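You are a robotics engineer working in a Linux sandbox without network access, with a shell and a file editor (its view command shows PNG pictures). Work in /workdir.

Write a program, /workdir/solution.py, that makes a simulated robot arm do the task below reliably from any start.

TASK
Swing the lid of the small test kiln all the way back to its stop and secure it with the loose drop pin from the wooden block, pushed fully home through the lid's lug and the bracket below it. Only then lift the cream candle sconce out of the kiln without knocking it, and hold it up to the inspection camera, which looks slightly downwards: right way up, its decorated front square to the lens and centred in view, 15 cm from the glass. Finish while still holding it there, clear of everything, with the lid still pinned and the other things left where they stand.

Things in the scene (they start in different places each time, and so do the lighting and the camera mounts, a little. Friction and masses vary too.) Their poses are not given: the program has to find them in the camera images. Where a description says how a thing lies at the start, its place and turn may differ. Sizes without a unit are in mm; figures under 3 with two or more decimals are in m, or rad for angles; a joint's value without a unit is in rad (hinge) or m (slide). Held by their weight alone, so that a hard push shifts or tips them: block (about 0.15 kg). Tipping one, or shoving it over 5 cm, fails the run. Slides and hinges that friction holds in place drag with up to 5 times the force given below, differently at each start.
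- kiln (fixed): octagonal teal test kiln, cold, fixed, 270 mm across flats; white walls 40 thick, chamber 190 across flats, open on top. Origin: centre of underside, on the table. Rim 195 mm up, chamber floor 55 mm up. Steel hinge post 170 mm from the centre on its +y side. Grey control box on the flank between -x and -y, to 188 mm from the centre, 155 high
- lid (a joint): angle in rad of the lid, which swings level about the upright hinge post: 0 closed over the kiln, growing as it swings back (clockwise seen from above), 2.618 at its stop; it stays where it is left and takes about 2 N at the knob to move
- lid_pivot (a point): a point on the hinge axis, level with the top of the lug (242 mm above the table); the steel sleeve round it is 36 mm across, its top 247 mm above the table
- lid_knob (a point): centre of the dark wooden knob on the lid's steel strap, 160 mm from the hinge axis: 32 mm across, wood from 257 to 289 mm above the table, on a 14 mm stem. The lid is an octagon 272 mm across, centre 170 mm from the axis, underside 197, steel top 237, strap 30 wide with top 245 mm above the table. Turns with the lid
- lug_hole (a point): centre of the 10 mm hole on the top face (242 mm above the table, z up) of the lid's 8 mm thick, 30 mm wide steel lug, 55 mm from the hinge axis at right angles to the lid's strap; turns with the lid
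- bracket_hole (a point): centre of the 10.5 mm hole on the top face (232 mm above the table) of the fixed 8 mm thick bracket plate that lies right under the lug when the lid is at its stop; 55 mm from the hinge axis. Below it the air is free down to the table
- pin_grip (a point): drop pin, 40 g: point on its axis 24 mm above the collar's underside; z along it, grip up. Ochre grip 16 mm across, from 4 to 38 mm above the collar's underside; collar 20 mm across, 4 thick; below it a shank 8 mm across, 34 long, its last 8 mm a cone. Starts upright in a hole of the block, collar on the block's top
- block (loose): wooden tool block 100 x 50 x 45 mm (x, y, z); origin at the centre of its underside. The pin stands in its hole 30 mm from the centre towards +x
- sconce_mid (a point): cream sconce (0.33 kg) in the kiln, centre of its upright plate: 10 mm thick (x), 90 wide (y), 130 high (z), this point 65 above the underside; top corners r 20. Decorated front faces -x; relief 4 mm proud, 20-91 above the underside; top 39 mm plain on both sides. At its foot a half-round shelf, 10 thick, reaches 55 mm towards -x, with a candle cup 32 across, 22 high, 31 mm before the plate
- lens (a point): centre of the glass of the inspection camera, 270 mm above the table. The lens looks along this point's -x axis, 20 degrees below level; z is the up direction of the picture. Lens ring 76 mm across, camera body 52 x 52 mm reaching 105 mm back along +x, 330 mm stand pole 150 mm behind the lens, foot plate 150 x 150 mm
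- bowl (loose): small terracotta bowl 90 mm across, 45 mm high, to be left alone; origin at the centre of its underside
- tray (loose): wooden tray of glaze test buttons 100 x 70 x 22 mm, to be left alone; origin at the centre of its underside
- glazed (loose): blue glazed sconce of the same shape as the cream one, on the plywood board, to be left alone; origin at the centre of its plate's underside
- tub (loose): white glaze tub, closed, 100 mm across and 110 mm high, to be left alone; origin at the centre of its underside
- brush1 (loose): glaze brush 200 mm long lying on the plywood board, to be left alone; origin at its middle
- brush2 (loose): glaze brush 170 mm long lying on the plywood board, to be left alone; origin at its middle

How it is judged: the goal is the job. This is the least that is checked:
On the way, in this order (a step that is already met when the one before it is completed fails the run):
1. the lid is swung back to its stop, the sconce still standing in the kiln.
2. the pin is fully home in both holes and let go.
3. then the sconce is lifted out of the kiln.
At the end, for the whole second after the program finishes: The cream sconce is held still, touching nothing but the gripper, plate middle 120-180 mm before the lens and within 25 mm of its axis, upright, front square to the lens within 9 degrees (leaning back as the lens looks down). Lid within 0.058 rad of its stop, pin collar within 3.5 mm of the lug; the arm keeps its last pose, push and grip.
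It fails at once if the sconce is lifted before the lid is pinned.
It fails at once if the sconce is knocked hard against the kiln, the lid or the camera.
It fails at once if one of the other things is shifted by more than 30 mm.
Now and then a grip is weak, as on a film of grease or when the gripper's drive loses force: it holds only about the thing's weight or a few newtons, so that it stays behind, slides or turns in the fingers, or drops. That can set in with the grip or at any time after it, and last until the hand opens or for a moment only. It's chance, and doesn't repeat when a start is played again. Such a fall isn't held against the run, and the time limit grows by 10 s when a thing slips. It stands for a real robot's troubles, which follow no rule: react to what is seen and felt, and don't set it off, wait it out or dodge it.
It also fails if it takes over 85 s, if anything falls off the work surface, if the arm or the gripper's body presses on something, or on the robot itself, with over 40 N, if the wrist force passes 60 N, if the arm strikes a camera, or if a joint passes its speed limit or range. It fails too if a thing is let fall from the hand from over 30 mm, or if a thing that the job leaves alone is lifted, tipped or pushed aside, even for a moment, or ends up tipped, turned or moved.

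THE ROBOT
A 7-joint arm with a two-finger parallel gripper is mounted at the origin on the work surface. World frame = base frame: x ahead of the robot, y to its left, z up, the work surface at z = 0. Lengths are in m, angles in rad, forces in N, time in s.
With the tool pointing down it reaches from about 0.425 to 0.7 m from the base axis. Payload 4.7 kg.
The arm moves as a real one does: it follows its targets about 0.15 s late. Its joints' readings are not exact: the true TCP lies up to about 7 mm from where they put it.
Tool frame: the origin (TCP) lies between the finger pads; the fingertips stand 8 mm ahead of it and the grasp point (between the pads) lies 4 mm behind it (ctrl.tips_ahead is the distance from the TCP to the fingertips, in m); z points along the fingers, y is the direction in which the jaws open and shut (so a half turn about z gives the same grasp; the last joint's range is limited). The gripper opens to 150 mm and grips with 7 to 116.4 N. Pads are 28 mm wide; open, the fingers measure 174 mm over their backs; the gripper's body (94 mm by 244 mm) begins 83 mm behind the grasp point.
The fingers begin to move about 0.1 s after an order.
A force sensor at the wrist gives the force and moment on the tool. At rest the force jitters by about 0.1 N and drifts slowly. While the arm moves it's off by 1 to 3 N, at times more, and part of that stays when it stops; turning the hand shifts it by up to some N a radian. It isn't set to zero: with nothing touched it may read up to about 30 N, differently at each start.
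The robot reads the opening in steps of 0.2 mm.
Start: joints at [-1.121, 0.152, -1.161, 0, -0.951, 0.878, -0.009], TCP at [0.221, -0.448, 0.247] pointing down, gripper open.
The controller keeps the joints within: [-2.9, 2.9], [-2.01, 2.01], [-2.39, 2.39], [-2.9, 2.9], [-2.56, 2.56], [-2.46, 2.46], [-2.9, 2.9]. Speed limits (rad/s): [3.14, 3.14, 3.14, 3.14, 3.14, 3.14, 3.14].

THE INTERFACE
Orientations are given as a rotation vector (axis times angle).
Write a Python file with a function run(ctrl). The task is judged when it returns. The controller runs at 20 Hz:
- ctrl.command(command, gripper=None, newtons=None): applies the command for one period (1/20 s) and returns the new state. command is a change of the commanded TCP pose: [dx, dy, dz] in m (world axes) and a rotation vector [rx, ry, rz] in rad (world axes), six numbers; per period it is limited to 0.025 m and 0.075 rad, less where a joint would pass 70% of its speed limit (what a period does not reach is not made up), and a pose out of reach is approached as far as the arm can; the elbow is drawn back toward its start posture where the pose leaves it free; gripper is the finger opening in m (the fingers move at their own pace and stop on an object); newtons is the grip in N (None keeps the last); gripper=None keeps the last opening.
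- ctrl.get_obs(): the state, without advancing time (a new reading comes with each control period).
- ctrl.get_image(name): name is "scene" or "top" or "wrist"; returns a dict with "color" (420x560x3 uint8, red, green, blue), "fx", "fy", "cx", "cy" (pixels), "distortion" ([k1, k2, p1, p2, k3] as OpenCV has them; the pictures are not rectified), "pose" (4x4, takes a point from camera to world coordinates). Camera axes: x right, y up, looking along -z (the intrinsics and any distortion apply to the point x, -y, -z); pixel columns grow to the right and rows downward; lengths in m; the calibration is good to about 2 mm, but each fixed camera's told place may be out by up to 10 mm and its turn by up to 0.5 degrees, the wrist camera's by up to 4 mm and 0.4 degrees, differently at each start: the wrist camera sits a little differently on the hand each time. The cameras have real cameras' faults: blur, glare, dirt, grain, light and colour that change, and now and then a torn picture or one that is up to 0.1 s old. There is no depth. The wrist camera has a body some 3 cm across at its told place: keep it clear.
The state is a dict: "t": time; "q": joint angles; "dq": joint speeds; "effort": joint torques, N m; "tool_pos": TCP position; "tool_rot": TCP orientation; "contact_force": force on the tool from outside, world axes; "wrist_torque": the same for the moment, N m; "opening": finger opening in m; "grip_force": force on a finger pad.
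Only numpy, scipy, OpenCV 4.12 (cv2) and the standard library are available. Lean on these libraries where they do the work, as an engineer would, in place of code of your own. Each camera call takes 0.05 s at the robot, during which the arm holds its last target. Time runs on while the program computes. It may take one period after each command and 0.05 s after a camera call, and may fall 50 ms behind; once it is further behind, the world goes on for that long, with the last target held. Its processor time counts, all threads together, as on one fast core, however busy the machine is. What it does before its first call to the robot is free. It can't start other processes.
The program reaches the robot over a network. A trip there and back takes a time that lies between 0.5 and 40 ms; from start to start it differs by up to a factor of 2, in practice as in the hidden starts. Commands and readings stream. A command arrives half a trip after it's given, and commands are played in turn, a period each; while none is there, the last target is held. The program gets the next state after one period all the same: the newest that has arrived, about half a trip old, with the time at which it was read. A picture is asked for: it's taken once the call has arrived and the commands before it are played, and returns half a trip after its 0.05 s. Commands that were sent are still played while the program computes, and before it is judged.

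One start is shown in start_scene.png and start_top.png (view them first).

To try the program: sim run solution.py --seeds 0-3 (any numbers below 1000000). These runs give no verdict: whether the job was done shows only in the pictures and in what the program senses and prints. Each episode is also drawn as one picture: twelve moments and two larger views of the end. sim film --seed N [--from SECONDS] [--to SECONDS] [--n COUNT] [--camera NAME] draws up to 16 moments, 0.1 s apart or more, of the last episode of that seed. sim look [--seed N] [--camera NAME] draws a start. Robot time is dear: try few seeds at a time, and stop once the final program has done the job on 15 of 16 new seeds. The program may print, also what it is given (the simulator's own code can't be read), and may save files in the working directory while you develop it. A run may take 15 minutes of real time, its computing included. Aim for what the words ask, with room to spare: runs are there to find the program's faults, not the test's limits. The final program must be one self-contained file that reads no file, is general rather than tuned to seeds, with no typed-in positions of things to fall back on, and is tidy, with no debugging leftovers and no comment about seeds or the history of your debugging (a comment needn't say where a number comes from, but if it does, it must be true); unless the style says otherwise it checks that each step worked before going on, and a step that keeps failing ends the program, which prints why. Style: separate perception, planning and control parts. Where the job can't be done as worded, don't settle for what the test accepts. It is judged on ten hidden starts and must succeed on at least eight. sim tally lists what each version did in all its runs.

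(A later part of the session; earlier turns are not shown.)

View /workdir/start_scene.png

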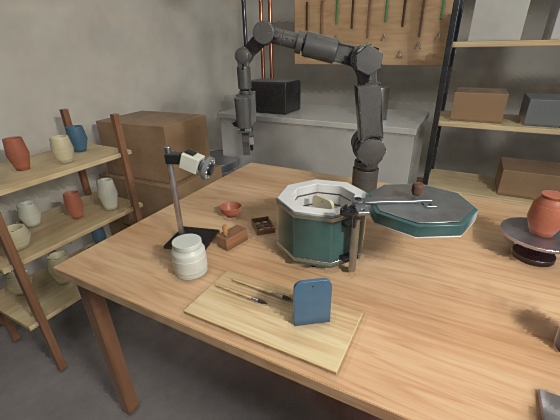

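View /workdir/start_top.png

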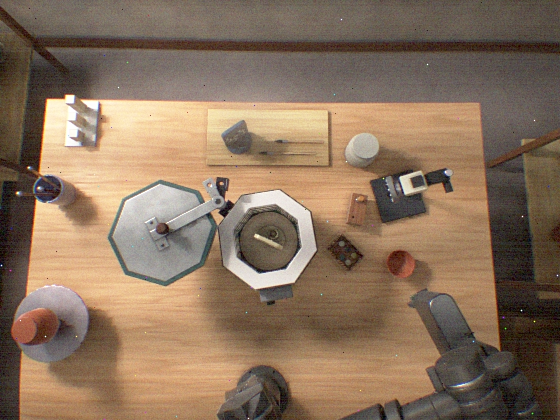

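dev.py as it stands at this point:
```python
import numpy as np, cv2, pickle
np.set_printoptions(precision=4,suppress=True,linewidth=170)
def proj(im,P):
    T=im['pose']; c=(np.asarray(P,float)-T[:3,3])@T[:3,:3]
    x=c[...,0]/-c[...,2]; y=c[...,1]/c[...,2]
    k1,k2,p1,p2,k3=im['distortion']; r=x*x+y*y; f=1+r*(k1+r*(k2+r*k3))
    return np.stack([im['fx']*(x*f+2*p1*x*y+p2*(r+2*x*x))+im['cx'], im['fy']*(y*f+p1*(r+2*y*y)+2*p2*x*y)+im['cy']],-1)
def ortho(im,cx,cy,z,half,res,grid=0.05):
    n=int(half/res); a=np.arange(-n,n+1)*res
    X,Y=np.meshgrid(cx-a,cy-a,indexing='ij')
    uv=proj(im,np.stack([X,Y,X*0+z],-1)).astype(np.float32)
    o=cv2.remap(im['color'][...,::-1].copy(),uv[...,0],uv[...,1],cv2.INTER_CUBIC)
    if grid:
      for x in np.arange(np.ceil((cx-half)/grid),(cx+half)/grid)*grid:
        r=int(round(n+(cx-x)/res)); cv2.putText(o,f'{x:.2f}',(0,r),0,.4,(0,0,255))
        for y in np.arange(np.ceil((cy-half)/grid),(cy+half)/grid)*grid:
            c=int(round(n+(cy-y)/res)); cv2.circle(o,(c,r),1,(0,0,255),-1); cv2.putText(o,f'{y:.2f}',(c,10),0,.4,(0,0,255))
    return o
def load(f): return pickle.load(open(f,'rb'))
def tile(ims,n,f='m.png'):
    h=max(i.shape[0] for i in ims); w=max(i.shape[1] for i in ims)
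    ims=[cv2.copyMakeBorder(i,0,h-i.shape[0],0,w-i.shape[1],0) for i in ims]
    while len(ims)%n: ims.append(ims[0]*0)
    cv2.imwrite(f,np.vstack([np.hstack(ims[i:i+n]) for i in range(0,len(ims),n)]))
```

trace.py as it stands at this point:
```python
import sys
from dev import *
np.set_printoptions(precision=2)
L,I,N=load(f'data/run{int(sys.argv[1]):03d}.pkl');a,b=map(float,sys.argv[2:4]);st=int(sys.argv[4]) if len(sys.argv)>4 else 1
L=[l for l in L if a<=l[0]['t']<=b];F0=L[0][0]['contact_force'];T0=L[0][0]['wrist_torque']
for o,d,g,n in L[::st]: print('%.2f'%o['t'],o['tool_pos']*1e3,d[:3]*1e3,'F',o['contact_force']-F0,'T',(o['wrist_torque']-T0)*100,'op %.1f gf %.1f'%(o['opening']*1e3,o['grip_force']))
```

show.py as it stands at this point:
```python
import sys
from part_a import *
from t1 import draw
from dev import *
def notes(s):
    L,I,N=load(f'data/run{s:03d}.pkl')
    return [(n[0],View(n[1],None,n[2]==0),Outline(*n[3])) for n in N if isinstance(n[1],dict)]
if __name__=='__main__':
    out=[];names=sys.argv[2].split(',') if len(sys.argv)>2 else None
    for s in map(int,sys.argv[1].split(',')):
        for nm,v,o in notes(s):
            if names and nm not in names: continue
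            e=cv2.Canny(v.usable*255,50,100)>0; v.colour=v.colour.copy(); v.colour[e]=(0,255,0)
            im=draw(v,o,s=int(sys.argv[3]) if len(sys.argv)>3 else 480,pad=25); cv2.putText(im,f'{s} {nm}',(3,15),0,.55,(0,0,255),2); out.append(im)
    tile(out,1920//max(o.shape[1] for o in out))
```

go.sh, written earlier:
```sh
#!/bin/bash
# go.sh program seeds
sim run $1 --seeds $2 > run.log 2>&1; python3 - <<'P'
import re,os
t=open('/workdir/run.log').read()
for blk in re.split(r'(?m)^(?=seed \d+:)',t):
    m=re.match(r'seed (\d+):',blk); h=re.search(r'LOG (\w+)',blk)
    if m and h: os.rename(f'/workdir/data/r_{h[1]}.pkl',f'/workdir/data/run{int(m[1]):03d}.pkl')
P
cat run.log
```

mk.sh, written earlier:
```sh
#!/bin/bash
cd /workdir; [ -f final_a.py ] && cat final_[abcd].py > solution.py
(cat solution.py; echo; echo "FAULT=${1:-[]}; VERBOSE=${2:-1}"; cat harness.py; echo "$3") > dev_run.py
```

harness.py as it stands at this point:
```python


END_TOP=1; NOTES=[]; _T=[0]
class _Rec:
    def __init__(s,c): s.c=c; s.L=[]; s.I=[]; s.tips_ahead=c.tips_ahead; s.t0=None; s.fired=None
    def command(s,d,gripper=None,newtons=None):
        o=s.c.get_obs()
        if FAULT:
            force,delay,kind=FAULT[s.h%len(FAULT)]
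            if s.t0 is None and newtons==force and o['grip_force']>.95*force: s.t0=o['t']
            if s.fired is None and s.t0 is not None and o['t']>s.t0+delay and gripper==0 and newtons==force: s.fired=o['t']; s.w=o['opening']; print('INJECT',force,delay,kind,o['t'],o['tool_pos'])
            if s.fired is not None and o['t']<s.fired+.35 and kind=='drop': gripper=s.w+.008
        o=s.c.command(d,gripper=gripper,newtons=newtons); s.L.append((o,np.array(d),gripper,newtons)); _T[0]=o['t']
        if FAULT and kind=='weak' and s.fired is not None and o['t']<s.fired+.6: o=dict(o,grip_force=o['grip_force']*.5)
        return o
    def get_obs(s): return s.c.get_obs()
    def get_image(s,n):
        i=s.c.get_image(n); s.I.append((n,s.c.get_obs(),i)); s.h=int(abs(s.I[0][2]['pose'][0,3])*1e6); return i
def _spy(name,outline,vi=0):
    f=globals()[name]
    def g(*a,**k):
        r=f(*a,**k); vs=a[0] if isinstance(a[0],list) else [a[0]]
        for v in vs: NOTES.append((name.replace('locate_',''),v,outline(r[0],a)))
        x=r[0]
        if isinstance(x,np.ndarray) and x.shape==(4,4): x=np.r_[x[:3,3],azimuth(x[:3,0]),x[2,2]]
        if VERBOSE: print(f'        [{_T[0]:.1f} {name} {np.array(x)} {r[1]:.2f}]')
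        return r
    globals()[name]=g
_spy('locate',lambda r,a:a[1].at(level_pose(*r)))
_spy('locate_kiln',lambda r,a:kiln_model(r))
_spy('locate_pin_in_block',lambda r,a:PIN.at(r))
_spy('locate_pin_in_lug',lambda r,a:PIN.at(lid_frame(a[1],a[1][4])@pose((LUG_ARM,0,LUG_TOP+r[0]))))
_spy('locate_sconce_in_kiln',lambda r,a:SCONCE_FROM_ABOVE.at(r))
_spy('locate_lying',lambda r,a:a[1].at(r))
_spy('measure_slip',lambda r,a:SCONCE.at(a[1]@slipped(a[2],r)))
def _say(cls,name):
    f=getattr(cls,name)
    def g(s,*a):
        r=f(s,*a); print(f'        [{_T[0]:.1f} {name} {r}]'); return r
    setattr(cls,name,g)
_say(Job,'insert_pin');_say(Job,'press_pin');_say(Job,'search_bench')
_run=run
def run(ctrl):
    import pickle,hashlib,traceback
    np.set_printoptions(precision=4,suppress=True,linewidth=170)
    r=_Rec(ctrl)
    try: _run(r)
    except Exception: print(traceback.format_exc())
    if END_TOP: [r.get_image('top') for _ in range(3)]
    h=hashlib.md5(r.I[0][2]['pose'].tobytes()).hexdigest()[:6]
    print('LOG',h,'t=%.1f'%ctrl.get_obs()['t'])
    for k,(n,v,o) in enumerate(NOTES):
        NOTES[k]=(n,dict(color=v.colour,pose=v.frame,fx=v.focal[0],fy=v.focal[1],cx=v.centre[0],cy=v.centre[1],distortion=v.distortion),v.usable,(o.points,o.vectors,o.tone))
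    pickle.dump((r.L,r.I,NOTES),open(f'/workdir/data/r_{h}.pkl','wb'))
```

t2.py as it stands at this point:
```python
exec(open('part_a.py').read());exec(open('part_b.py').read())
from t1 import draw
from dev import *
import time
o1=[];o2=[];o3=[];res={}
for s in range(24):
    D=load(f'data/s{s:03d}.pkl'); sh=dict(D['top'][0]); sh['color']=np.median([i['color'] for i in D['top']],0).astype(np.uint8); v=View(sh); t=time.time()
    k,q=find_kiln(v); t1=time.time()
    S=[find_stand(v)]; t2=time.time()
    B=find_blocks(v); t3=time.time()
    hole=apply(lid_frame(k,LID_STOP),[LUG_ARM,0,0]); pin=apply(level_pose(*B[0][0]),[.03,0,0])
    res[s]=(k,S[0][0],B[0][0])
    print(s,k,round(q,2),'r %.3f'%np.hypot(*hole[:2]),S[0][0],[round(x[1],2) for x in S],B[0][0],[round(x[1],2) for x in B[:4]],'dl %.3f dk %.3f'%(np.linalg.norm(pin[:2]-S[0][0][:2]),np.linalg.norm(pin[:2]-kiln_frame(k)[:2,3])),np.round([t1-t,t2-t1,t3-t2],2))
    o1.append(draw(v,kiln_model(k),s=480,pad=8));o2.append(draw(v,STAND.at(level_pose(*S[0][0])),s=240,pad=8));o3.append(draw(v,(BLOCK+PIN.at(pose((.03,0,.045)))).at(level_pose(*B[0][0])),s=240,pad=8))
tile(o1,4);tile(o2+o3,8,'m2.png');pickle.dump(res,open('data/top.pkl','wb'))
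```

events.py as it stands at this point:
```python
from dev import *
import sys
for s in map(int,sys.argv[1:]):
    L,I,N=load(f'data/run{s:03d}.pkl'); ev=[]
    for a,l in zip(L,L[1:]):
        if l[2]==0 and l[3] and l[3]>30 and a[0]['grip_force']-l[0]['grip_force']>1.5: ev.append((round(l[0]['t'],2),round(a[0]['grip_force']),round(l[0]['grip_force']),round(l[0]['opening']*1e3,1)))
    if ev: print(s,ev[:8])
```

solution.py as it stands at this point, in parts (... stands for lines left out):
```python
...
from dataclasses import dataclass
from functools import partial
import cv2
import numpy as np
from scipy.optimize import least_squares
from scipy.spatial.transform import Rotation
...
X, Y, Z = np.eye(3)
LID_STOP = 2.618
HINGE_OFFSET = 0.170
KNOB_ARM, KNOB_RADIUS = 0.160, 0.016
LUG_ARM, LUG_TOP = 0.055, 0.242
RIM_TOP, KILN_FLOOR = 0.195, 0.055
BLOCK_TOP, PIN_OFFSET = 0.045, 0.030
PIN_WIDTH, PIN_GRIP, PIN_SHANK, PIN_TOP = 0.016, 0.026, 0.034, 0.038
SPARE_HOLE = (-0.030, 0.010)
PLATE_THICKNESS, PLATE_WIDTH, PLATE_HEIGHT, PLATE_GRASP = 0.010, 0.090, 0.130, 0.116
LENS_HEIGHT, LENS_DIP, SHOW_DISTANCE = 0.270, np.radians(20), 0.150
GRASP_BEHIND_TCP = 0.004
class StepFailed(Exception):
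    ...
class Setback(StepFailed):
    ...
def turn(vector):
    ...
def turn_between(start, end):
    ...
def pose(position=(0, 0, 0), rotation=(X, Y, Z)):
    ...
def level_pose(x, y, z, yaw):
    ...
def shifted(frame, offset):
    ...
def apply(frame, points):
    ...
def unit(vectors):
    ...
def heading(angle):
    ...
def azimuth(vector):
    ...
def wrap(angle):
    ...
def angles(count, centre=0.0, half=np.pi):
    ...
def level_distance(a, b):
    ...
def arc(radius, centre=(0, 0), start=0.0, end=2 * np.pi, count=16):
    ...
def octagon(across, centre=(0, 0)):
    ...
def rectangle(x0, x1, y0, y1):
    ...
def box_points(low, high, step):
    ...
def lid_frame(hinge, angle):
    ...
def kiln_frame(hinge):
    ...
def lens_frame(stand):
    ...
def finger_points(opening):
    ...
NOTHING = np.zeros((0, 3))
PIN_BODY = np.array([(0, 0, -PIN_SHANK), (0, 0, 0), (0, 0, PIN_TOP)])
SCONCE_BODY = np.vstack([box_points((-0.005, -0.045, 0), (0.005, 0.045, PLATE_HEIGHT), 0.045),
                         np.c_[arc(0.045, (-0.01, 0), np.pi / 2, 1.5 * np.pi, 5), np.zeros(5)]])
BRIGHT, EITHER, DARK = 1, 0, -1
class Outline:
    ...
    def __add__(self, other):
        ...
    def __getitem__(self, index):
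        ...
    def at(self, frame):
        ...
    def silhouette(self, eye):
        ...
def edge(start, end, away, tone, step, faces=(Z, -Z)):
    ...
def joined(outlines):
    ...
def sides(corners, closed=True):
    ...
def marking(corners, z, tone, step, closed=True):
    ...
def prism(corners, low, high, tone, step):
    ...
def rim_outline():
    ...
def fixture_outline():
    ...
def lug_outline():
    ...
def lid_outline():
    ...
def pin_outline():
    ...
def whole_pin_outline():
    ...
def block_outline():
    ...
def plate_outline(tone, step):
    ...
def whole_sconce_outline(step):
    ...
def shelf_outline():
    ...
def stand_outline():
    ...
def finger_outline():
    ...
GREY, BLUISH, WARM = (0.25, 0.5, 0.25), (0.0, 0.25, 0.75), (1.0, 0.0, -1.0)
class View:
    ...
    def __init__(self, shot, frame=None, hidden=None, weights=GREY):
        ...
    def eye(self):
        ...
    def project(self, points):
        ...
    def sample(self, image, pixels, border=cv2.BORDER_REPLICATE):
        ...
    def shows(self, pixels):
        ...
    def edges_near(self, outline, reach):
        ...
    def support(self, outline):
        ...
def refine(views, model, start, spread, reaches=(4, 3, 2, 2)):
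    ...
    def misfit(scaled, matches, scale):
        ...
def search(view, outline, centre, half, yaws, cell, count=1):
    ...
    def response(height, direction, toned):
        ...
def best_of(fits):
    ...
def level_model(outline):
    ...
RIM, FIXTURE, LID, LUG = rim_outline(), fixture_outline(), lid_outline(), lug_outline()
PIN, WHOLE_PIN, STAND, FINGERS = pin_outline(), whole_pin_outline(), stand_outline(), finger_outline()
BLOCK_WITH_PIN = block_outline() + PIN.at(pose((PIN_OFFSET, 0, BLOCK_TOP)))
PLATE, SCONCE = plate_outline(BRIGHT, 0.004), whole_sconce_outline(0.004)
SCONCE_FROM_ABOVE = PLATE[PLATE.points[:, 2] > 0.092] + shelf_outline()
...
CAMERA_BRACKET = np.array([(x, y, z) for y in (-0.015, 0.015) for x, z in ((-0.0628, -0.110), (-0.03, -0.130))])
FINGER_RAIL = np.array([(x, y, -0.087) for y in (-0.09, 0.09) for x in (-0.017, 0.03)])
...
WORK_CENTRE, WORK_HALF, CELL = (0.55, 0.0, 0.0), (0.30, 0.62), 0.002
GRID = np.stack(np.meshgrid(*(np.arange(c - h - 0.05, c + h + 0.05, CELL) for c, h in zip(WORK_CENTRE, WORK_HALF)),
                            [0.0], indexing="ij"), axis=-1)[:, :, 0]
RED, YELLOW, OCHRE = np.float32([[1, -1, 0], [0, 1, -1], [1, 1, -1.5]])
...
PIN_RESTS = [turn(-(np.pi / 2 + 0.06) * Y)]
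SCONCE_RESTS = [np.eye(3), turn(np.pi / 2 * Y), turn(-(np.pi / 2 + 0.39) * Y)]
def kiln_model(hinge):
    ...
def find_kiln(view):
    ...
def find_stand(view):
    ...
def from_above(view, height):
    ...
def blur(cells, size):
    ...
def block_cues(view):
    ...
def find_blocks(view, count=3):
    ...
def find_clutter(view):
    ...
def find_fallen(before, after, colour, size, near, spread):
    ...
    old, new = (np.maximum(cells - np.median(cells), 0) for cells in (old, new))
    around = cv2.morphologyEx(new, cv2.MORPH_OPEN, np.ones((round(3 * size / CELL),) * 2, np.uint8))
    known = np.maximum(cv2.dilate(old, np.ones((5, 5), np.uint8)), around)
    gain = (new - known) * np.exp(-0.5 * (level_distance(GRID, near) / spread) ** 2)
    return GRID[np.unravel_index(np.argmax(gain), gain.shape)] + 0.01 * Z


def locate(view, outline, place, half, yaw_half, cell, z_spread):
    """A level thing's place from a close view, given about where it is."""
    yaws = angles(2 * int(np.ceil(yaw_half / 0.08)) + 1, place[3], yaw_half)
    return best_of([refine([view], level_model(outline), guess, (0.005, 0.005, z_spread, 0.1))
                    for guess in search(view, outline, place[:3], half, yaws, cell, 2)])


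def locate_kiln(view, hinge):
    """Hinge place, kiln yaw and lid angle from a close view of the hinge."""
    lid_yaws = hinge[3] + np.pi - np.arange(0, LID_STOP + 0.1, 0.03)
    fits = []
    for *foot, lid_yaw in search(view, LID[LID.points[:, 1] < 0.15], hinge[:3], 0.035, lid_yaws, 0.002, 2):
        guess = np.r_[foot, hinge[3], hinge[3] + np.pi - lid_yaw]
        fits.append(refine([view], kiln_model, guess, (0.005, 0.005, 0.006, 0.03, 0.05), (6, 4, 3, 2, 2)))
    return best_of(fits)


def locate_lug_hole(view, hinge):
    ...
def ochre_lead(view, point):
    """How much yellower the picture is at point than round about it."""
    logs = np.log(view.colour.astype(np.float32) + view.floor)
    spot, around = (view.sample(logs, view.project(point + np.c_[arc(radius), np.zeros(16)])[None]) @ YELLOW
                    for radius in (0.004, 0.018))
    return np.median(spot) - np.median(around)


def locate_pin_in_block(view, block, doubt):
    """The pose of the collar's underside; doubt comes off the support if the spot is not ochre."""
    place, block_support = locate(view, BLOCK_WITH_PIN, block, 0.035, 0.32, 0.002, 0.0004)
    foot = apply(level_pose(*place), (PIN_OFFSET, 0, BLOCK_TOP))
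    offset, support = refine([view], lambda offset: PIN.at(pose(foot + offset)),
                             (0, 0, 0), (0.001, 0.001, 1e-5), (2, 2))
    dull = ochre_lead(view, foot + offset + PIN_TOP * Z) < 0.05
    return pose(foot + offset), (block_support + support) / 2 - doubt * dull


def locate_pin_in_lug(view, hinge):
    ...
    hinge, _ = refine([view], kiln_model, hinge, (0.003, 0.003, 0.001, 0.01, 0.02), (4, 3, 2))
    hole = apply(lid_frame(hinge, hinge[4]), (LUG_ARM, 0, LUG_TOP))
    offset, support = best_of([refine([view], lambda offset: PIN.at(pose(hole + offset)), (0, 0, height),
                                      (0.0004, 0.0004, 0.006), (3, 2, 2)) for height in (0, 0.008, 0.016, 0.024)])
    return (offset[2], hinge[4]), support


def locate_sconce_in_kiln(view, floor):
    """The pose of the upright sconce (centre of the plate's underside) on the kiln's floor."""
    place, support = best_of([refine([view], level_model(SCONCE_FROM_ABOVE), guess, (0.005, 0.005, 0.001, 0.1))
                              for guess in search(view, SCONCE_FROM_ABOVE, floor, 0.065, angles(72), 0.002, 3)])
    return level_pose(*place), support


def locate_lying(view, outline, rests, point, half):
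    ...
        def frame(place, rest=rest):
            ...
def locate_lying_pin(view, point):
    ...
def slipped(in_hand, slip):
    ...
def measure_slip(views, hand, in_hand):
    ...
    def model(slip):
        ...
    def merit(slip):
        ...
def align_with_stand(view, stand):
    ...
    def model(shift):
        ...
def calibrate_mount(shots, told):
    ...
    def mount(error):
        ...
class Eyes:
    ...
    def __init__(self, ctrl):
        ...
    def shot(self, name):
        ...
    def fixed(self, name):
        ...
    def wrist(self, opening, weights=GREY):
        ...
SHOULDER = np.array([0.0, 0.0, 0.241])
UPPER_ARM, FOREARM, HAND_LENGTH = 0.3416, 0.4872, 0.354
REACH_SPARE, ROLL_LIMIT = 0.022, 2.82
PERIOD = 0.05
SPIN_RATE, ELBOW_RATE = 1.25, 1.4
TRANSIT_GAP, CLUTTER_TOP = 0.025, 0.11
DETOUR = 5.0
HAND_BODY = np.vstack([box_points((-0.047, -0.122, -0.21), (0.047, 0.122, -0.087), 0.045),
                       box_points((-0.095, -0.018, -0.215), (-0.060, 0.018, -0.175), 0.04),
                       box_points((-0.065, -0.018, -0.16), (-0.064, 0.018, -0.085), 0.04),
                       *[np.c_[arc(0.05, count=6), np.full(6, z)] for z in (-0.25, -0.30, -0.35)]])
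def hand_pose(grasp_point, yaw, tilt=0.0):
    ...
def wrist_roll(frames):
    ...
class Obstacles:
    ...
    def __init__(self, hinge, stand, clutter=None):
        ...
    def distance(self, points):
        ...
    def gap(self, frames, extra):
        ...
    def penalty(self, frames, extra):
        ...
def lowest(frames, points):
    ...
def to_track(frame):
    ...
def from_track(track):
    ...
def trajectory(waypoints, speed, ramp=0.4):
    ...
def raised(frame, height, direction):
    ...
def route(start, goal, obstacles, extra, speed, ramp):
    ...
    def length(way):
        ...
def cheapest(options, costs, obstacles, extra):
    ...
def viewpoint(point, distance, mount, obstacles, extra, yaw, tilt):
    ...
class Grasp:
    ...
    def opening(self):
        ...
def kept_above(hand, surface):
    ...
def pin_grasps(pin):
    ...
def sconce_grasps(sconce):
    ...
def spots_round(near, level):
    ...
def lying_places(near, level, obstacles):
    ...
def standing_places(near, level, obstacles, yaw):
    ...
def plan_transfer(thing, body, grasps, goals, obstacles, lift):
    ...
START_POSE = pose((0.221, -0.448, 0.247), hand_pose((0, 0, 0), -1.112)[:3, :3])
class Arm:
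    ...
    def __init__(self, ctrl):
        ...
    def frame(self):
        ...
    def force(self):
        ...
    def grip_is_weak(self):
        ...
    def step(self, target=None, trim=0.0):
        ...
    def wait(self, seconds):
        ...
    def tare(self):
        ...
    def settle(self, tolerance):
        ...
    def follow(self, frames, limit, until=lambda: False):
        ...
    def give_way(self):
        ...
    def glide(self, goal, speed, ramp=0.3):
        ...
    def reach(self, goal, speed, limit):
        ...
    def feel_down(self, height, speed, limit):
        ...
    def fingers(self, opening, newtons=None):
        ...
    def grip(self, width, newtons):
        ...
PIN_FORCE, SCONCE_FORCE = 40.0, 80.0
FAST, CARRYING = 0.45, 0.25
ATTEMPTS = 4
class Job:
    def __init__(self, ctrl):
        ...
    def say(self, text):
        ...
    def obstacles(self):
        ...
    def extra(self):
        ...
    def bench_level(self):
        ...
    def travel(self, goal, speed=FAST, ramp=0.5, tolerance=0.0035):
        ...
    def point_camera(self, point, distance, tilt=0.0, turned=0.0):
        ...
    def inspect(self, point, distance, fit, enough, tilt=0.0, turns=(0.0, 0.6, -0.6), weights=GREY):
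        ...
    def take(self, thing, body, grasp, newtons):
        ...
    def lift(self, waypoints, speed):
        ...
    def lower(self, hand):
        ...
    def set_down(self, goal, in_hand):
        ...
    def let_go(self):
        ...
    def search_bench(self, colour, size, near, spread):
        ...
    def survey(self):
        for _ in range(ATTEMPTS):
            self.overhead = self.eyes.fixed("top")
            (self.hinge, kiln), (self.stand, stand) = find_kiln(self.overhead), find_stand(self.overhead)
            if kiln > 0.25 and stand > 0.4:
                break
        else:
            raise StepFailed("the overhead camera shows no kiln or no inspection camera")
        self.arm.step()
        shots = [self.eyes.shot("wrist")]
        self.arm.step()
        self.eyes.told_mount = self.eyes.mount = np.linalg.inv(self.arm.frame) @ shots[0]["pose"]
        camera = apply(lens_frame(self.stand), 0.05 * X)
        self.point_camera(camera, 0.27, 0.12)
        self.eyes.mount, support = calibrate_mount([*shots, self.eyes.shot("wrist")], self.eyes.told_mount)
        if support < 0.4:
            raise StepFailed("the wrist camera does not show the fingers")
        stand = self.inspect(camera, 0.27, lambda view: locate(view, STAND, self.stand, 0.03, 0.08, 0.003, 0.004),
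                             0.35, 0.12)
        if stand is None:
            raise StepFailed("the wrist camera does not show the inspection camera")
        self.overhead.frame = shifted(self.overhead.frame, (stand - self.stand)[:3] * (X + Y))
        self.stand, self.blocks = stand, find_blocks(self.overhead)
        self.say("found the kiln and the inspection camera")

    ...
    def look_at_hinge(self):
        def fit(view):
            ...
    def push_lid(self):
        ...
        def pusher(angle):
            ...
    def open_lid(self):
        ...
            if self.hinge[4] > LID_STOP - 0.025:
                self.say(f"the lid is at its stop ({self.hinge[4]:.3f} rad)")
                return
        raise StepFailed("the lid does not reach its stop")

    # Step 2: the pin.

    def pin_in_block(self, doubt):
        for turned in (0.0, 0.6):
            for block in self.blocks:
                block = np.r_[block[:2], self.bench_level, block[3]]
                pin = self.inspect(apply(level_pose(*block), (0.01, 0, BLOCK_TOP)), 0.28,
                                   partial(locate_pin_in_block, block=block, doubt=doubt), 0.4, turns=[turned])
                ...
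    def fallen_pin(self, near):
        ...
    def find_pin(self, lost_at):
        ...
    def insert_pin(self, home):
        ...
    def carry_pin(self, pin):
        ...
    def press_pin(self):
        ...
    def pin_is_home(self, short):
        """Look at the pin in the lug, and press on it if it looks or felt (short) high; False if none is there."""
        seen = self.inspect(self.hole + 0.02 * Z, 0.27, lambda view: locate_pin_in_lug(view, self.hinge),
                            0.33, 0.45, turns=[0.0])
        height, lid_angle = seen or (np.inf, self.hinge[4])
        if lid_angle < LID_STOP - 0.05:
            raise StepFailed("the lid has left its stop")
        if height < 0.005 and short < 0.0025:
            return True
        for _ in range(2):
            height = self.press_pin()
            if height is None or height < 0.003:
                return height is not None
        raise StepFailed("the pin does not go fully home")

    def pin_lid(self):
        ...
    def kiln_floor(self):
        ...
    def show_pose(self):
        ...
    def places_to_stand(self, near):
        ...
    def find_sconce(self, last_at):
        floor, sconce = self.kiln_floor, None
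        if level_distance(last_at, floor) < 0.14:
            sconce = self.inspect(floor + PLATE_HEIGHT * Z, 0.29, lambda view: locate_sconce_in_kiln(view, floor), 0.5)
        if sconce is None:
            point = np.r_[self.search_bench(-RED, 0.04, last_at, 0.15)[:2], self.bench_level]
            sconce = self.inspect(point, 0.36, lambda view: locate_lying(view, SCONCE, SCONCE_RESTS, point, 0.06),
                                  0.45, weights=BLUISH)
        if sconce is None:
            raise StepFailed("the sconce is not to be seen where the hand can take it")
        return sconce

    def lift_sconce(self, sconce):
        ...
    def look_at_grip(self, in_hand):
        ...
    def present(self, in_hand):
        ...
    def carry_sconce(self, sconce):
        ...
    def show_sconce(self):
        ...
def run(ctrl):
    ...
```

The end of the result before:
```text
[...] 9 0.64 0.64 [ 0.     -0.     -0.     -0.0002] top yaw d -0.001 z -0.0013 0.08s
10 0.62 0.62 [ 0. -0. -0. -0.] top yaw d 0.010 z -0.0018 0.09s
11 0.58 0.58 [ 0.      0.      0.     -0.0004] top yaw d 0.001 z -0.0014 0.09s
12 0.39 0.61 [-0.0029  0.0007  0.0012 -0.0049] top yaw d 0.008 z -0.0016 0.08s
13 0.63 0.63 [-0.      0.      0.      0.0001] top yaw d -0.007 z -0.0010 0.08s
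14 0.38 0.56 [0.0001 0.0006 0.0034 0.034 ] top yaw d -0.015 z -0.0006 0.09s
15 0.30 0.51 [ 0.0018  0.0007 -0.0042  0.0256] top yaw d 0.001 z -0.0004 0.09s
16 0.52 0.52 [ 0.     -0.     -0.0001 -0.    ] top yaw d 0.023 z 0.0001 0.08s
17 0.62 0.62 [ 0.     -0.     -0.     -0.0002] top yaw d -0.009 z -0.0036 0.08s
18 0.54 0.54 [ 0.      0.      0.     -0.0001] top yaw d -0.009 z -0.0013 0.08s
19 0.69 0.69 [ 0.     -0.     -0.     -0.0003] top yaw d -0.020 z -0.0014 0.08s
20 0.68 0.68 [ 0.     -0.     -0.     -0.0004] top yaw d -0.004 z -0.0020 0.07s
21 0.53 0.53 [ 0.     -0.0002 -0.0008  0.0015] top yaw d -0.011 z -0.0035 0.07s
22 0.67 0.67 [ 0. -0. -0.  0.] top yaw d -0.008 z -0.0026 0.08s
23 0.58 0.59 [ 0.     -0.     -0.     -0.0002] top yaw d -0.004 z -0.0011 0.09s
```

```bash
cd /workdir && python3 - <<'E'
b=open('final_b.py').read(); d=open('final_d.py').read()
def rep(s,a,c):
    assert s.count(a)==1,a
    return s.replace(a,c)
i=b.index("def locate(view, outline"); j=b.index("def locate_kiln")
b=b[:i]+'''def locate(view, outline, places, z_spread):
    """The best fit of a level thing to a close view, starting from each of the places."""
    return best_of([refine([view], level_model(outline), place, (0.005, 0.005, z_spread, 0.1), reaches)
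                    for place in places for reaches in ((4, 3, 2, 2), (9, 6, 4, 3, 2, 2))])


def locate_stand(view, stand):
    place = search(view, STAND, stand[:3], 0.03, angles(7, stand[3], 0.09), 0.003)[0]
    return locate(view, STAND, [place + (0, 0, 0, turned) for turned in (-0.04, 0, 0.04)], 0.004)


'''+b[j:]
b=rep(b,"    place, block_support = locate(view, BLOCK_WITH_PIN, block, 0.035, 0.32, 0.002, 0.0004)\n",
"""    places = search(view, BLOCK_WITH_PIN, block[:3], 0.035, angles(9, block[3], 0.32), 0.002, 2)
    place, block_support = locate(view, BLOCK_WITH_PIN, places, 0.0004)
""")
b=rep(b,'''    place, support = best_of([refine([view], level_model(SCONCE_FROM_ABOVE), guess, (0.005, 0.005, 0.001, 0.1))
                              for guess in search(view, SCONCE_FROM_ABOVE, floor, 0.065, angles(72), 0.002, 3)])
''','''    places = search(view, SCONCE_FROM_ABOVE, floor, 0.065, angles(72), 0.002, 3)
    place, support = locate(view, SCONCE_FROM_ABOVE, places, 0.001)
''')
d=rep(d,'''        stand = self.inspect(camera, 0.27, lambda view: locate(view, STAND, self.stand, 0.03, 0.08, 0.003, 0.004),
                             0.35, 0.12)''','''        stand = self.inspect(camera, 0.27, partial(locate_stand, stand=self.stand), 0.35, 0.12)''')
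d=rep(d,"lambda view: locate_pin_in_lug(view, self.hinge)","partial(locate_pin_in_lug, hinge=self.hinge)")
d=rep(d,"lambda view: locate_sconce_in_kiln(view, floor)","partial(locate_sconce_in_kiln, floor=floor)")
open('final_b.py','w').write(b); open('final_d.py','w').write(d)
h=open('harness.py').read()
h=rep(h,"_spy('locate',lambda r,a:a[1].at(level_pose(*r)))","_spy('locate_stand',lambda r,a:STAND.at(level_pose(*r)))")
h=rep(h,"r=f(*a,**k);","r=f(*a,**k); a=a+tuple(k.values());")
open('harness.py','w').write(h)
E
cp solution.py sol_prev.py; ./mk.sh; cat > t11.py <<'E'
import solution as S, sol_prev as P
from solution import *
from dev import *
top=load('data/top.pkl')
for s in range(24):
    L,I,N=load(f'data/run{s:03d}.pkl'); r=[]
    for n in N:
        if not isinstance(n[1],dict): continue
        v=View(n[1],None,n[2]==0)
        if n[0] in('block','pin_in_block'):
            b=top[s][2].copy(); b[2]=-.0015; a,c=P.locate_pin_in_block(v,b,0),S.locate_pin_in_block(v,b,0); r.append('blk %.2f %.2f %.1f'%(a[1],c[1],1e3*np.abs(a[0]-c[0]).max()))
        if n[0] in('sconce','sconce_in_kiln'):
            f=np.r_[kiln_frame(top[s][0])[:2,3],.054]; a,c=P.locate_sconce_in_kiln(v,f),S.locate_sconce_in_kiln(v,f); r.append('sc %.2f %.2f %.1f %.3f'%(a[1],c[1],1e3*np.abs(a[0]-c[0])[:3,3].max(),turn_between(a[0],c[0])[2]))
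    print(s,r)
E
python3 t11.py
```

```text
0 ['blk 0.69 0.69 0.0', 'sc 0.89 0.89 0.0 0.000']
1 ['blk 0.70 0.70 0.0', 'sc 0.85 0.85 0.0 0.000']
2 ['blk 0.67 0.67 0.0', 'sc 0.84 0.84 0.0 0.000']
3 ['blk 0.66 0.66 0.0', 'sc 0.89 0.89 0.0 -0.000']
4 ['blk 0.60 0.61 0.0', 'blk 0.62 0.62 0.0', 'sc 0.88 0.88 0.0 0.000']
5 ['blk 0.77 0.77 0.0', 'sc 0.93 0.93 0.0 0.000']
6 ['blk 0.67 0.67 0.0', 'sc 0.87 0.87 0.0 0.000']
7 ['blk 0.61 0.61 0.0', 'sc 0.60 0.60 0.0 -0.000']
8 ['blk 0.64 0.64 0.0', 'sc 0.91 0.91 0.0 0.000']
9 ['blk 0.68 0.68 0.0', 'sc 0.86 0.86 0.0 0.000']
10 ['blk 0.57 0.57 0.0']
11 ['blk 0.67 0.67 0.0', 'sc 0.65 0.70 1.6 -0.049']
12 ['blk 0.69 0.69 0.0', 'sc 0.78 0.78 0.0 0.000', 'sc 0.79 0.79 0.0 0.000']
13 ['blk 0.72 0.72 0.0', 'sc 0.89 0.89 0.0 0.000', 'sc 0.90 0.90 0.0 -0.000']
14 ['blk 0.73 0.73 0.0', 'sc 0.85 0.85 0.0 0.000']
15 ['blk 0.72 0.72 0.0', 'sc 0.86 0.86 0.0 0.000', 'sc 0.87 0.87 0.0 -0.000']
16 ['blk 0.69 0.69 0.0', 'sc 0.89 0.89 0.0 0.000']
17 ['blk 0.69 0.69 0.0', 'sc 0.81 0.81 0.0 0.000']
18 ['blk 0.66 0.64 0.0', 'sc 0.88 0.88 0.0 0.000']
19 ['blk 0.64 0.64 0.0', 'sc 0.86 0.86 0.0 0.000']
20 ['blk 0.62 0.62 0.0', 'sc 0.74 0.74 0.0 0.000']
21 ['blk 0.65 0.65 0.0', 'blk 0.62 0.62 0.0', 'blk 0.62 0.62 0.0', 'sc 0.83 0.83 0.0 0.000']
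22 ['blk 0.68 0.68 0.0', 'sc 0.91 0.91 0.0 0.000']
23 ['blk 0.64 0.64 0.0', 'sc 0.63 0.63 0.0 0.000']
```

```bash
cd /workdir && sed -i "s/^            if s.t0 is None and newtons==force/            if gripper: s.t0=None\n&/" harness.py && ./mk.sh "[(80.0,4.1,'drop')]" 1; ./go.sh dev_run.py 15; ./mk.sh "[(40.0,2.1,'drop')]" 1 "
_pt=plan_transfer; _n=[0]
def plan_transfer(thing,body,grasps,goals,ob,lift):
    if grasps[0].on_surface and _n[0]==0:
        _n[0]=1; grasps=grasps[-2:]
    return _pt(thing,body,grasps,goals,ob,lift)"; ./go.sh dev_run.py 14
```

```text
seed 15: ran (49.11 s, 1.91 s of it while the program computed)
  peaks (forces smoothed over 0.04 s; joint_speed as a share of its limit): {'wrist_N': 17.68, 'joint_speed': 0.49}
  printed:
            [3.9 locate_stand [ 0.5296 -0.4829 -0.0002 -1.5467] 0.51]
      3.9 s  found the kiln and the inspection camera
            [7.1 locate_kiln [ 0.5819  0.292  -0.0001 -0.6494  1.9983] 0.64]
            [14.8 locate_kiln [ 0.5822  0.2918 -0.0014 -0.6488  2.6163] 0.62]
     14.8 s  the lid is at its stop (2.616 rad)
            [17.3 locate_pin_in_block [ 0.646  -0.2775  0.0441  0.      1.    ] 0.72]
            [28.8 insert_pin 0.0009674397753201003]
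            [31.6 locate_pin_in_lug [-0.0025  2.6204] 0.57]
     31.6 s  the pin is home
            [33.1 locate_sconce_in_kiln [0.4905 0.1496 0.0544 0.5966 1.    ] 0.86]
    INJECT 80.0 4.1 drop 41.625 [ 0.5147 -0.158   0.3053]
     42.2 s  sconce: it slipped out of the fingers
            [45.1 search_bench [ 0.6   -0.216  0.01 ]]
            [47.1 locate_lying [ 0.5803 -0.195   0.0061  2.3096 -0.014 ] 0.59]
     47.1 s  stopped: there is no reachable and clear grasp
    LOG 16e29c t=47.8
seed 15 drawn, picture: /workdir/pics/film_75_15.png
1 run
seed 14: ran (84.12 s, 2.21 s of it while the program computed)
  peaks (forces smoothed over 0.04 s; joint_speed as a share of its limit): {'wrist_N': 22.71, 'joint_speed': 0.56}
  printed:
            [3.8 locate_stand [ 0.5927 -0.4015 -0.0006 -1.491 ] 0.55]
      3.8 s  found the kiln and the inspection camera
            [6.6 locate_kiln [ 0.5514  0.2743 -0.0017 -0.4227  1.9977] 0.68]
            [14.1 locate_kiln [ 0.551   0.2741 -0.0022 -0.4197  2.6166] 0.65]
     14.1 s  the lid is at its stop (2.617 rad)
            [16.7 locate_pin_in_block [ 0.381  -0.3735  0.0437  0.      1.    ] 0.74]
    INJECT 40.0 2.1 drop 22.5417 [ 0.3808 -0.3728  0.1487]
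     23.2 s  pin: it slipped out of the fingers
            [26.1 search_bench [ 0.38  -0.266  0.01 ]]
            [27.9 locate_lying [ 0.3773 -0.2456  0.0082 -1.5646 -0.064 ] 0.74]
     33.6 s  pin: the grip weakened or the thing caught while lifting
            [36.6 search_bench [ 0.382 -0.272  0.01 ]]
            [38.4 locate_lying [ 0.3821 -0.2445  0.0079 -1.6616 -0.0639] 0.71]
     45.0 s  pin: the grip weakened or the thing caught while lifting
            [49.5 search_bench [ 0.38  -0.266  0.01 ]]
            [51.3 locate_lying [ 0.3793 -0.2436  0.0079 -1.6815 -0.0635] 0.69]
            [65.8 insert_pin -0.0007779913117563764]
            [69.5 locate_pin_in_lug [0.0018 2.6239] 0.52]
     69.5 s  the pin is home
            [71.1 locate_sconce_in_kiln [0.5117 0.1037 0.054  0.0352 1.    ] 0.83]
            [81.8 measure_slip [-0.0073  0.0032] 0.78]
            [82.4 measure_slip [-0.0066  0.0092] 0.78]
     82.5 s  the sconce is held before the lens
    LOG 6ee318 t=82.7
seed 14 drawn, picture: /workdir/pics/film_76_14.png
1 run
```

```bash
cd /workdir && python3 trace.py 14 31.2 33.7; python3 events.py 14; python3 trace.py 14 43.0 44.4 2; python3 show.py 15 lying 500
```

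View /workdir/pics/film_75_15.png

```text
31.20 [ 378.03 -274.03   11.81] [ 0.    0.   -0.74] F [0. 0. 0.] T [0. 0. 0.] op 44.0 gf 0.0
31.25 [ 378.07 -274.03   11.07] [ 0.    0.   -0.75] F [ 0.27  0.16 -0.25] T [-0.44 -1.46  0.15] op 44.0 gf 0.0
31.30 [ 378.07 -274.05   10.32] [ 0.    0.   -0.75] F [-0.02  0.06 -0.19] T [ 0.49 -0.37  0.14] op 44.0 gf 0.0
31.35 [ 378.07 -274.04    9.57] [ 0.    0.   -0.75] F [-0.41 -0.4  -0.67] T [-0.1  -1.42  0.55] op 44.0 gf 0.0
31.40 [ 378.08 -274.05    8.83] [ 0.    0.   -0.72] F [-0.07 -0.1  -0.19] T [-0.14  0.16  0.92] op 44.0 gf 0.0
31.45 [ 378.09 -274.06    8.09] [ 0.    0.   -0.75] F [ 0.12 -0.41  0.38] T [-1.18  0.24  0.73] op 44.0 gf 0.0
31.50 [ 378.1  -274.06    7.35] [ 0.    0.   -0.75] F [-0.29 -0.14  0.44] T [ 0.29 -1.25 -0.06] op 44.0 gf 0.0
31.55 [ 378.1  -274.07    6.61] [ 0.    0.   -0.74] F [-0.21  0.13 -0.09] T [-1.01  0.74 -0.06] op 44.0 gf 0.0
31.60 [ 378.12 -274.07    5.87] [ 0.    0.   -0.75] F [-0.24  0.13  0.13] T [ 0.09  0.2  -0.36] op 44.0 gf 0.0
31.65 [ 378.11 -274.08    5.24] [ 0.    0.   -0.75] F [-0.22  0.48  9.47] T [ 5.56 28.22  0.6 ] op 44.0 gf 6.0
31.70 [ 378.2  -274.15    5.25] [ 0.21 -0.55  1.93] F [-1.13  1.08  7.66] T [25.88 47.43 -2.3 ] op 44.0 gf 3.1
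31.75 [ 378.2  -274.16    5.2 ] [0. 0. 0.] F [-1.34  1.14 12.76] T [33.93 71.68 -3.58] op 44.0 gf 6.4
31.80 [ 378.2  -274.16    5.21] [0. 0. 0.] F [-1.35  1.54 11.75] T [35.17 67.19 -3.54] op 44.0 gf 5.8
31.85 [ 378.2  -274.16    5.21] [0.   0.   0.38] F [-1.51  1.41 11.72] T [35.65 67.97 -4.06] op 44.0 gf 5.9
31.90 [ 378.2  -274.16    5.21] [0.   0.   0.75] F [-1.43  1.29 12.05] T [34.51 69.64 -4.12] op 44.0 gf 6.0
31.95 [ 378.2  -274.16    5.21] [0.   0.   0.38] F [-1.49  1.39 12.18] T [35.37 70.07 -3.72] op 44.0 gf 6.0
32.00 [ 378.2  -274.16    5.21] [0. 0. 0.] F [-1.62  1.44 12.05] T [35.64 69.53 -4.22] op 44.0 gf 6.0
32.05 [ 378.2  -274.16    5.21] [0. 0. 0.] F [-1.32  1.51 12.11] T [35.69 69.82 -3.96] op 44.0 gf 6.0
32.10 [ 377.03 -274.19    5.11] [0. 0. 0.] F [-6.21  1.99 15.96] T [ 57.77 168.2   -7.88] op 41.5 gf 7.5
32.15 [ 375.69 -274.76    5.07] [0. 0. 0.] F [-5.69  2.19 14.12] T [ 68.43 184.05  -4.11] op 33.7 gf 7.0
32.20 [ 374.66 -275.72    5.06] [0. 0. 0.] F [-7.57  3.01 15.33] T [ 87.06 151.01  -2.3 ] op 23.8 gf 8.1
32.25 [ 373.79 -276.58    5.06] [0. 0. 0.] F [-6.53  3.98 15.26] T [ 81.14 182.57  -3.71] op 15.8 gf 41.4
32.30 [ 373.74 -276.62    5.07] [0. 0. 0.] F [-5.53  4.74 15.44] T [110.84 160.06  -7.52] op 15.8 gf 44.2
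32.35 [ 373.79 -276.59    5.07] [0. 0. 0.] F [-7.12  2.68 15.61] T [ 70.88 186.1  -12.87] op 15.8 gf 44.9
32.40 [ 373.78 -276.61    5.06] [0.   0.   0.03] F [-6.62  3.75 15.83] T [ 87.45 170.53  -1.97] op 15.7 gf 45.0
32.45 [ 373.74 -276.7     5.06] [0.   0.   0.14] F [-3.9   6.92 15.57] T [172.11 105.56  -9.38] op 15.8 gf 44.9
32.50 [ 373.79 -276.62    5.06] [0.   0.   0.36] F [-6.66  3.13 14.64] T [ 66.5  175.82  -5.73] op 15.8 gf 43.7
32.55 [ 373.77 -276.65    5.06] [0.   0.   0.71] F [-5.08  5.04 14.85] T [119.87 136.94  -3.13] op 15.8 gf 44.0
32.60 [ 373.77 -276.65    5.06] [0.   0.   1.17] F [-5.72  4.42 15.31] T [105.38 148.42  -3.3 ] op 15.8 gf 44.0
32.65 [ 373.77 -276.64    5.07] [0.  0.  1.7] F [-5.2   3.82 14.06] T [ 87.89 136.44  -3.39] op 15.8 gf 43.6
32.70 [ 373.77 -276.64    5.07] [0.  0.  2.2] F [-4.24  3.37 12.89] T [ 74.91 114.15  -3.01] op 15.8 gf 43.1
32.75 [ 373.76 -276.63    5.08] [0.   0.   2.58] F [-3.02  2.41 10.73] T [58.86 83.42 -2.64] op 15.8 gf 42.3
32.80 [ 373.71 -276.59    5.14] [0.   0.   2.76] F [-0.66  0.15  1.77] T [ 7.32 12.36  0.76] op 15.7 gf 39.8
32.85 [ 373.59 -276.48    5.4 ] [ -4.4   -2.51 -13.25] F [ 0.03 -0.3  -2.89] T [-3.96 -5.73  0.05] op 15.7 gf 38.7
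32.90 [ 372.91 -275.99    6.93] [0. 0. 0.] F [0.04 0.44 0.66] T [1.57 1.92 0.46] op 15.7 gf 38.7
32.95 [ 373.67 -276.69    6.55] [0. 0. 0.] F [ 1.16 -0.2  -0.37] T [-0.06 -4.97  1.26] op 15.7 gf 38.7
33.00 [ 374.09 -277.42    5.91] [0.36 0.21 0.  ] F [ 0.57  0.01 -1.78] T [ 1.69 -0.08  0.09] op 15.7 gf 38.7
33.05 [ 374.14 -278.04    6.14] [1.09 0.62 0.  ] F [ 0.4  -0.19 -0.13] T [-4.59 -4.36  0.2 ] op 15.7 gf 38.7
33.10 [ 373.79 -278.02    5.69] [1.46 0.83 0.  ] F [ 0.05 -0.26 -1.39] T [-2.56 -1.7   0.29] op 15.7 gf 38.7
33.15 [ 373.39 -277.68    5.53] [1.1  0.63 0.  ] F [-0.37 -0.25 -1.14] T [-2.18  1.35  0.18] op 15.7 gf 38.7
33.20 [ 373.49 -277.43    5.59] [0.38 0.21 0.  ] F [-0.26  0.07 -0.83] T [-1.59  2.54 -0.08] op 15.7 gf 38.7
33.25 [ 374.17 -277.29    5.43] [0. 0. 0.] F [-0.26 -0.2  -1.17] T [-1.28  0.4  -0.33] op 15.7 gf 38.7
33.30 [ 375.47 -276.9     5.37] [ 0.    0.   -1.25] F [ 0.34 -0.01 -0.47] T [-0.63 -4.15  0.25] op 15.7 gf 38.7
33.35 [ 376.73 -276.22    5.3 ] [ 0.    0.   -1.25] F [-0.21 -0.02 -0.97] T [ 0.25 -2.59  0.51] op 15.7 gf 38.7
33.40 [ 377.33 -275.7     5.2 ] [ 0.    0.   -1.25] F [-1.33 -1.73  1.01] T [-19.84  18.6    1.2 ] op 15.7 gf 38.8
33.45 [ 377.43 -275.58    5.11] [-0.02 -0.03 -0.92] F [-2.21 -0.97 10.95] T [-13.04  74.43   1.4 ] op 15.7 gf 43.3
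33.50 [ 377.43 -275.61    5.07] [-0.66 -1.47  4.64] F [-3.13  1.49 16.96] T [46.04 96.28 -0.85] op 15.7 gf 45.8
33.55 [ 377.44 -275.61    5.04] [0. 0. 0.] F [-4.12  1.1  20.04] T [ 41.98 124.89   0.07] op 15.8 gf 46.5
33.60 [ 377.44 -275.59    5.04] [0. 0. 0.] F [-4.3   1.04 19.57] T [ 31.97 130.64  -0.25] op 15.8 gf 46.3
33.65 [ 377.44 -275.61    5.04] [0. 0. 0.] F [-4.    0.99 19.67] T [ 38.91 123.99  -0.39] op 15.8 gf 46.5
33.70 [ 377.44 -275.6     5.04] [0. 0. 0.] F [-4.11  1.15 19.65] T [ 41.28 122.06  -0.84] op 15.8 gf 46.5
14 [(32.8, 42, 40, 15.7), (44.23, 43, 10, 15.7), (44.28, 10, 5, 15.8)]
43.03 [ 380.32 -270.58   16.18] [ 0.    0.   -0.72] F [0. 0. 0.] T [0. 0. 0.] op 44.0 gf 0.0
43.13 [ 380.28 -270.61   14.67] [ 0.    0.   -0.75] F [ 0.32  0.57 -0.08] T [0.55 0.18 0.73] op 44.0 gf 0.0
43.23 [ 380.26 -270.65   13.2 ] [ 0.    0.   -0.75] F [ 0.28 -0.27  0.03] T [ 0.55  0.35 -0.45] op 44.0 gf 0.0
43.33 [ 380.24 -270.68   11.7 ] [ 0.    0.   -0.75] F [ 0.31 -0.06 -0.22] T [ 0.08 -0.5   0.93] op 44.0 gf 0.0
43.43 [ 380.35 -270.88   10.89] [ 0.    0.   -0.22] F [ 1.05 -1.02  3.93] T [ 40.87  16.43 -12.02] op 44.0 gf 2.4
43.53 [ 380.29 -270.88   10.75] [0. 0. 0.] F [ 1.26 -0.73 10.05] T [ 98.11 -15.02  -3.07] op 44.0 gf 5.0
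43.63 [ 380.29 -270.88   10.75] [0.   0.   0.38] F [ 1.21 -0.48  9.58] T [ 95.62 -15.51  -2.94] op 44.0 gf 4.8
43.73 [ 380.3  -270.88   10.75] [0.   0.   0.38] F [ 1.08 -0.69  9.66] T [ 95.6  -15.49  -2.27] op 44.0 gf 4.8
43.83 [ 380.3  -270.88   10.75] [0. 0. 0.] F [ 1.29 -0.88  9.68] T [ 94.3  -14.63  -1.82] op 44.0 gf 4.8
43.93 [ 379.35 -270.43   10.8 ] [0. 0. 0.] F [0.4  0.05 7.86] T [ 88.06 -13.08  -1.16] op 33.7 gf 4.2
44.03 [ 378.97 -270.53   10.86] [0. 0. 0.] F [0.24 0.15 6.28] T [ 71.82 -10.19   0.01] op 15.1 gf 42.4
44.13 [ 378.98 -270.53   10.85] [0. 0. 0.] F [ 0.44 -0.33  6.71] T [71.42 -8.28  0.89] op 15.1 gf 42.4
44.23 [ 378.94 -270.5    10.86] [0.   0.   0.14] F [0.1  0.11 6.89] T [73.86 -3.85  2.34] op 15.7 gf 10.1
44.33 [ 378.96 -270.49   10.85] [0. 0. 0.] F [ 0.58 -0.04  6.66] T [75.06 -7.65  0.45] op 16.0 gf 4.1
```

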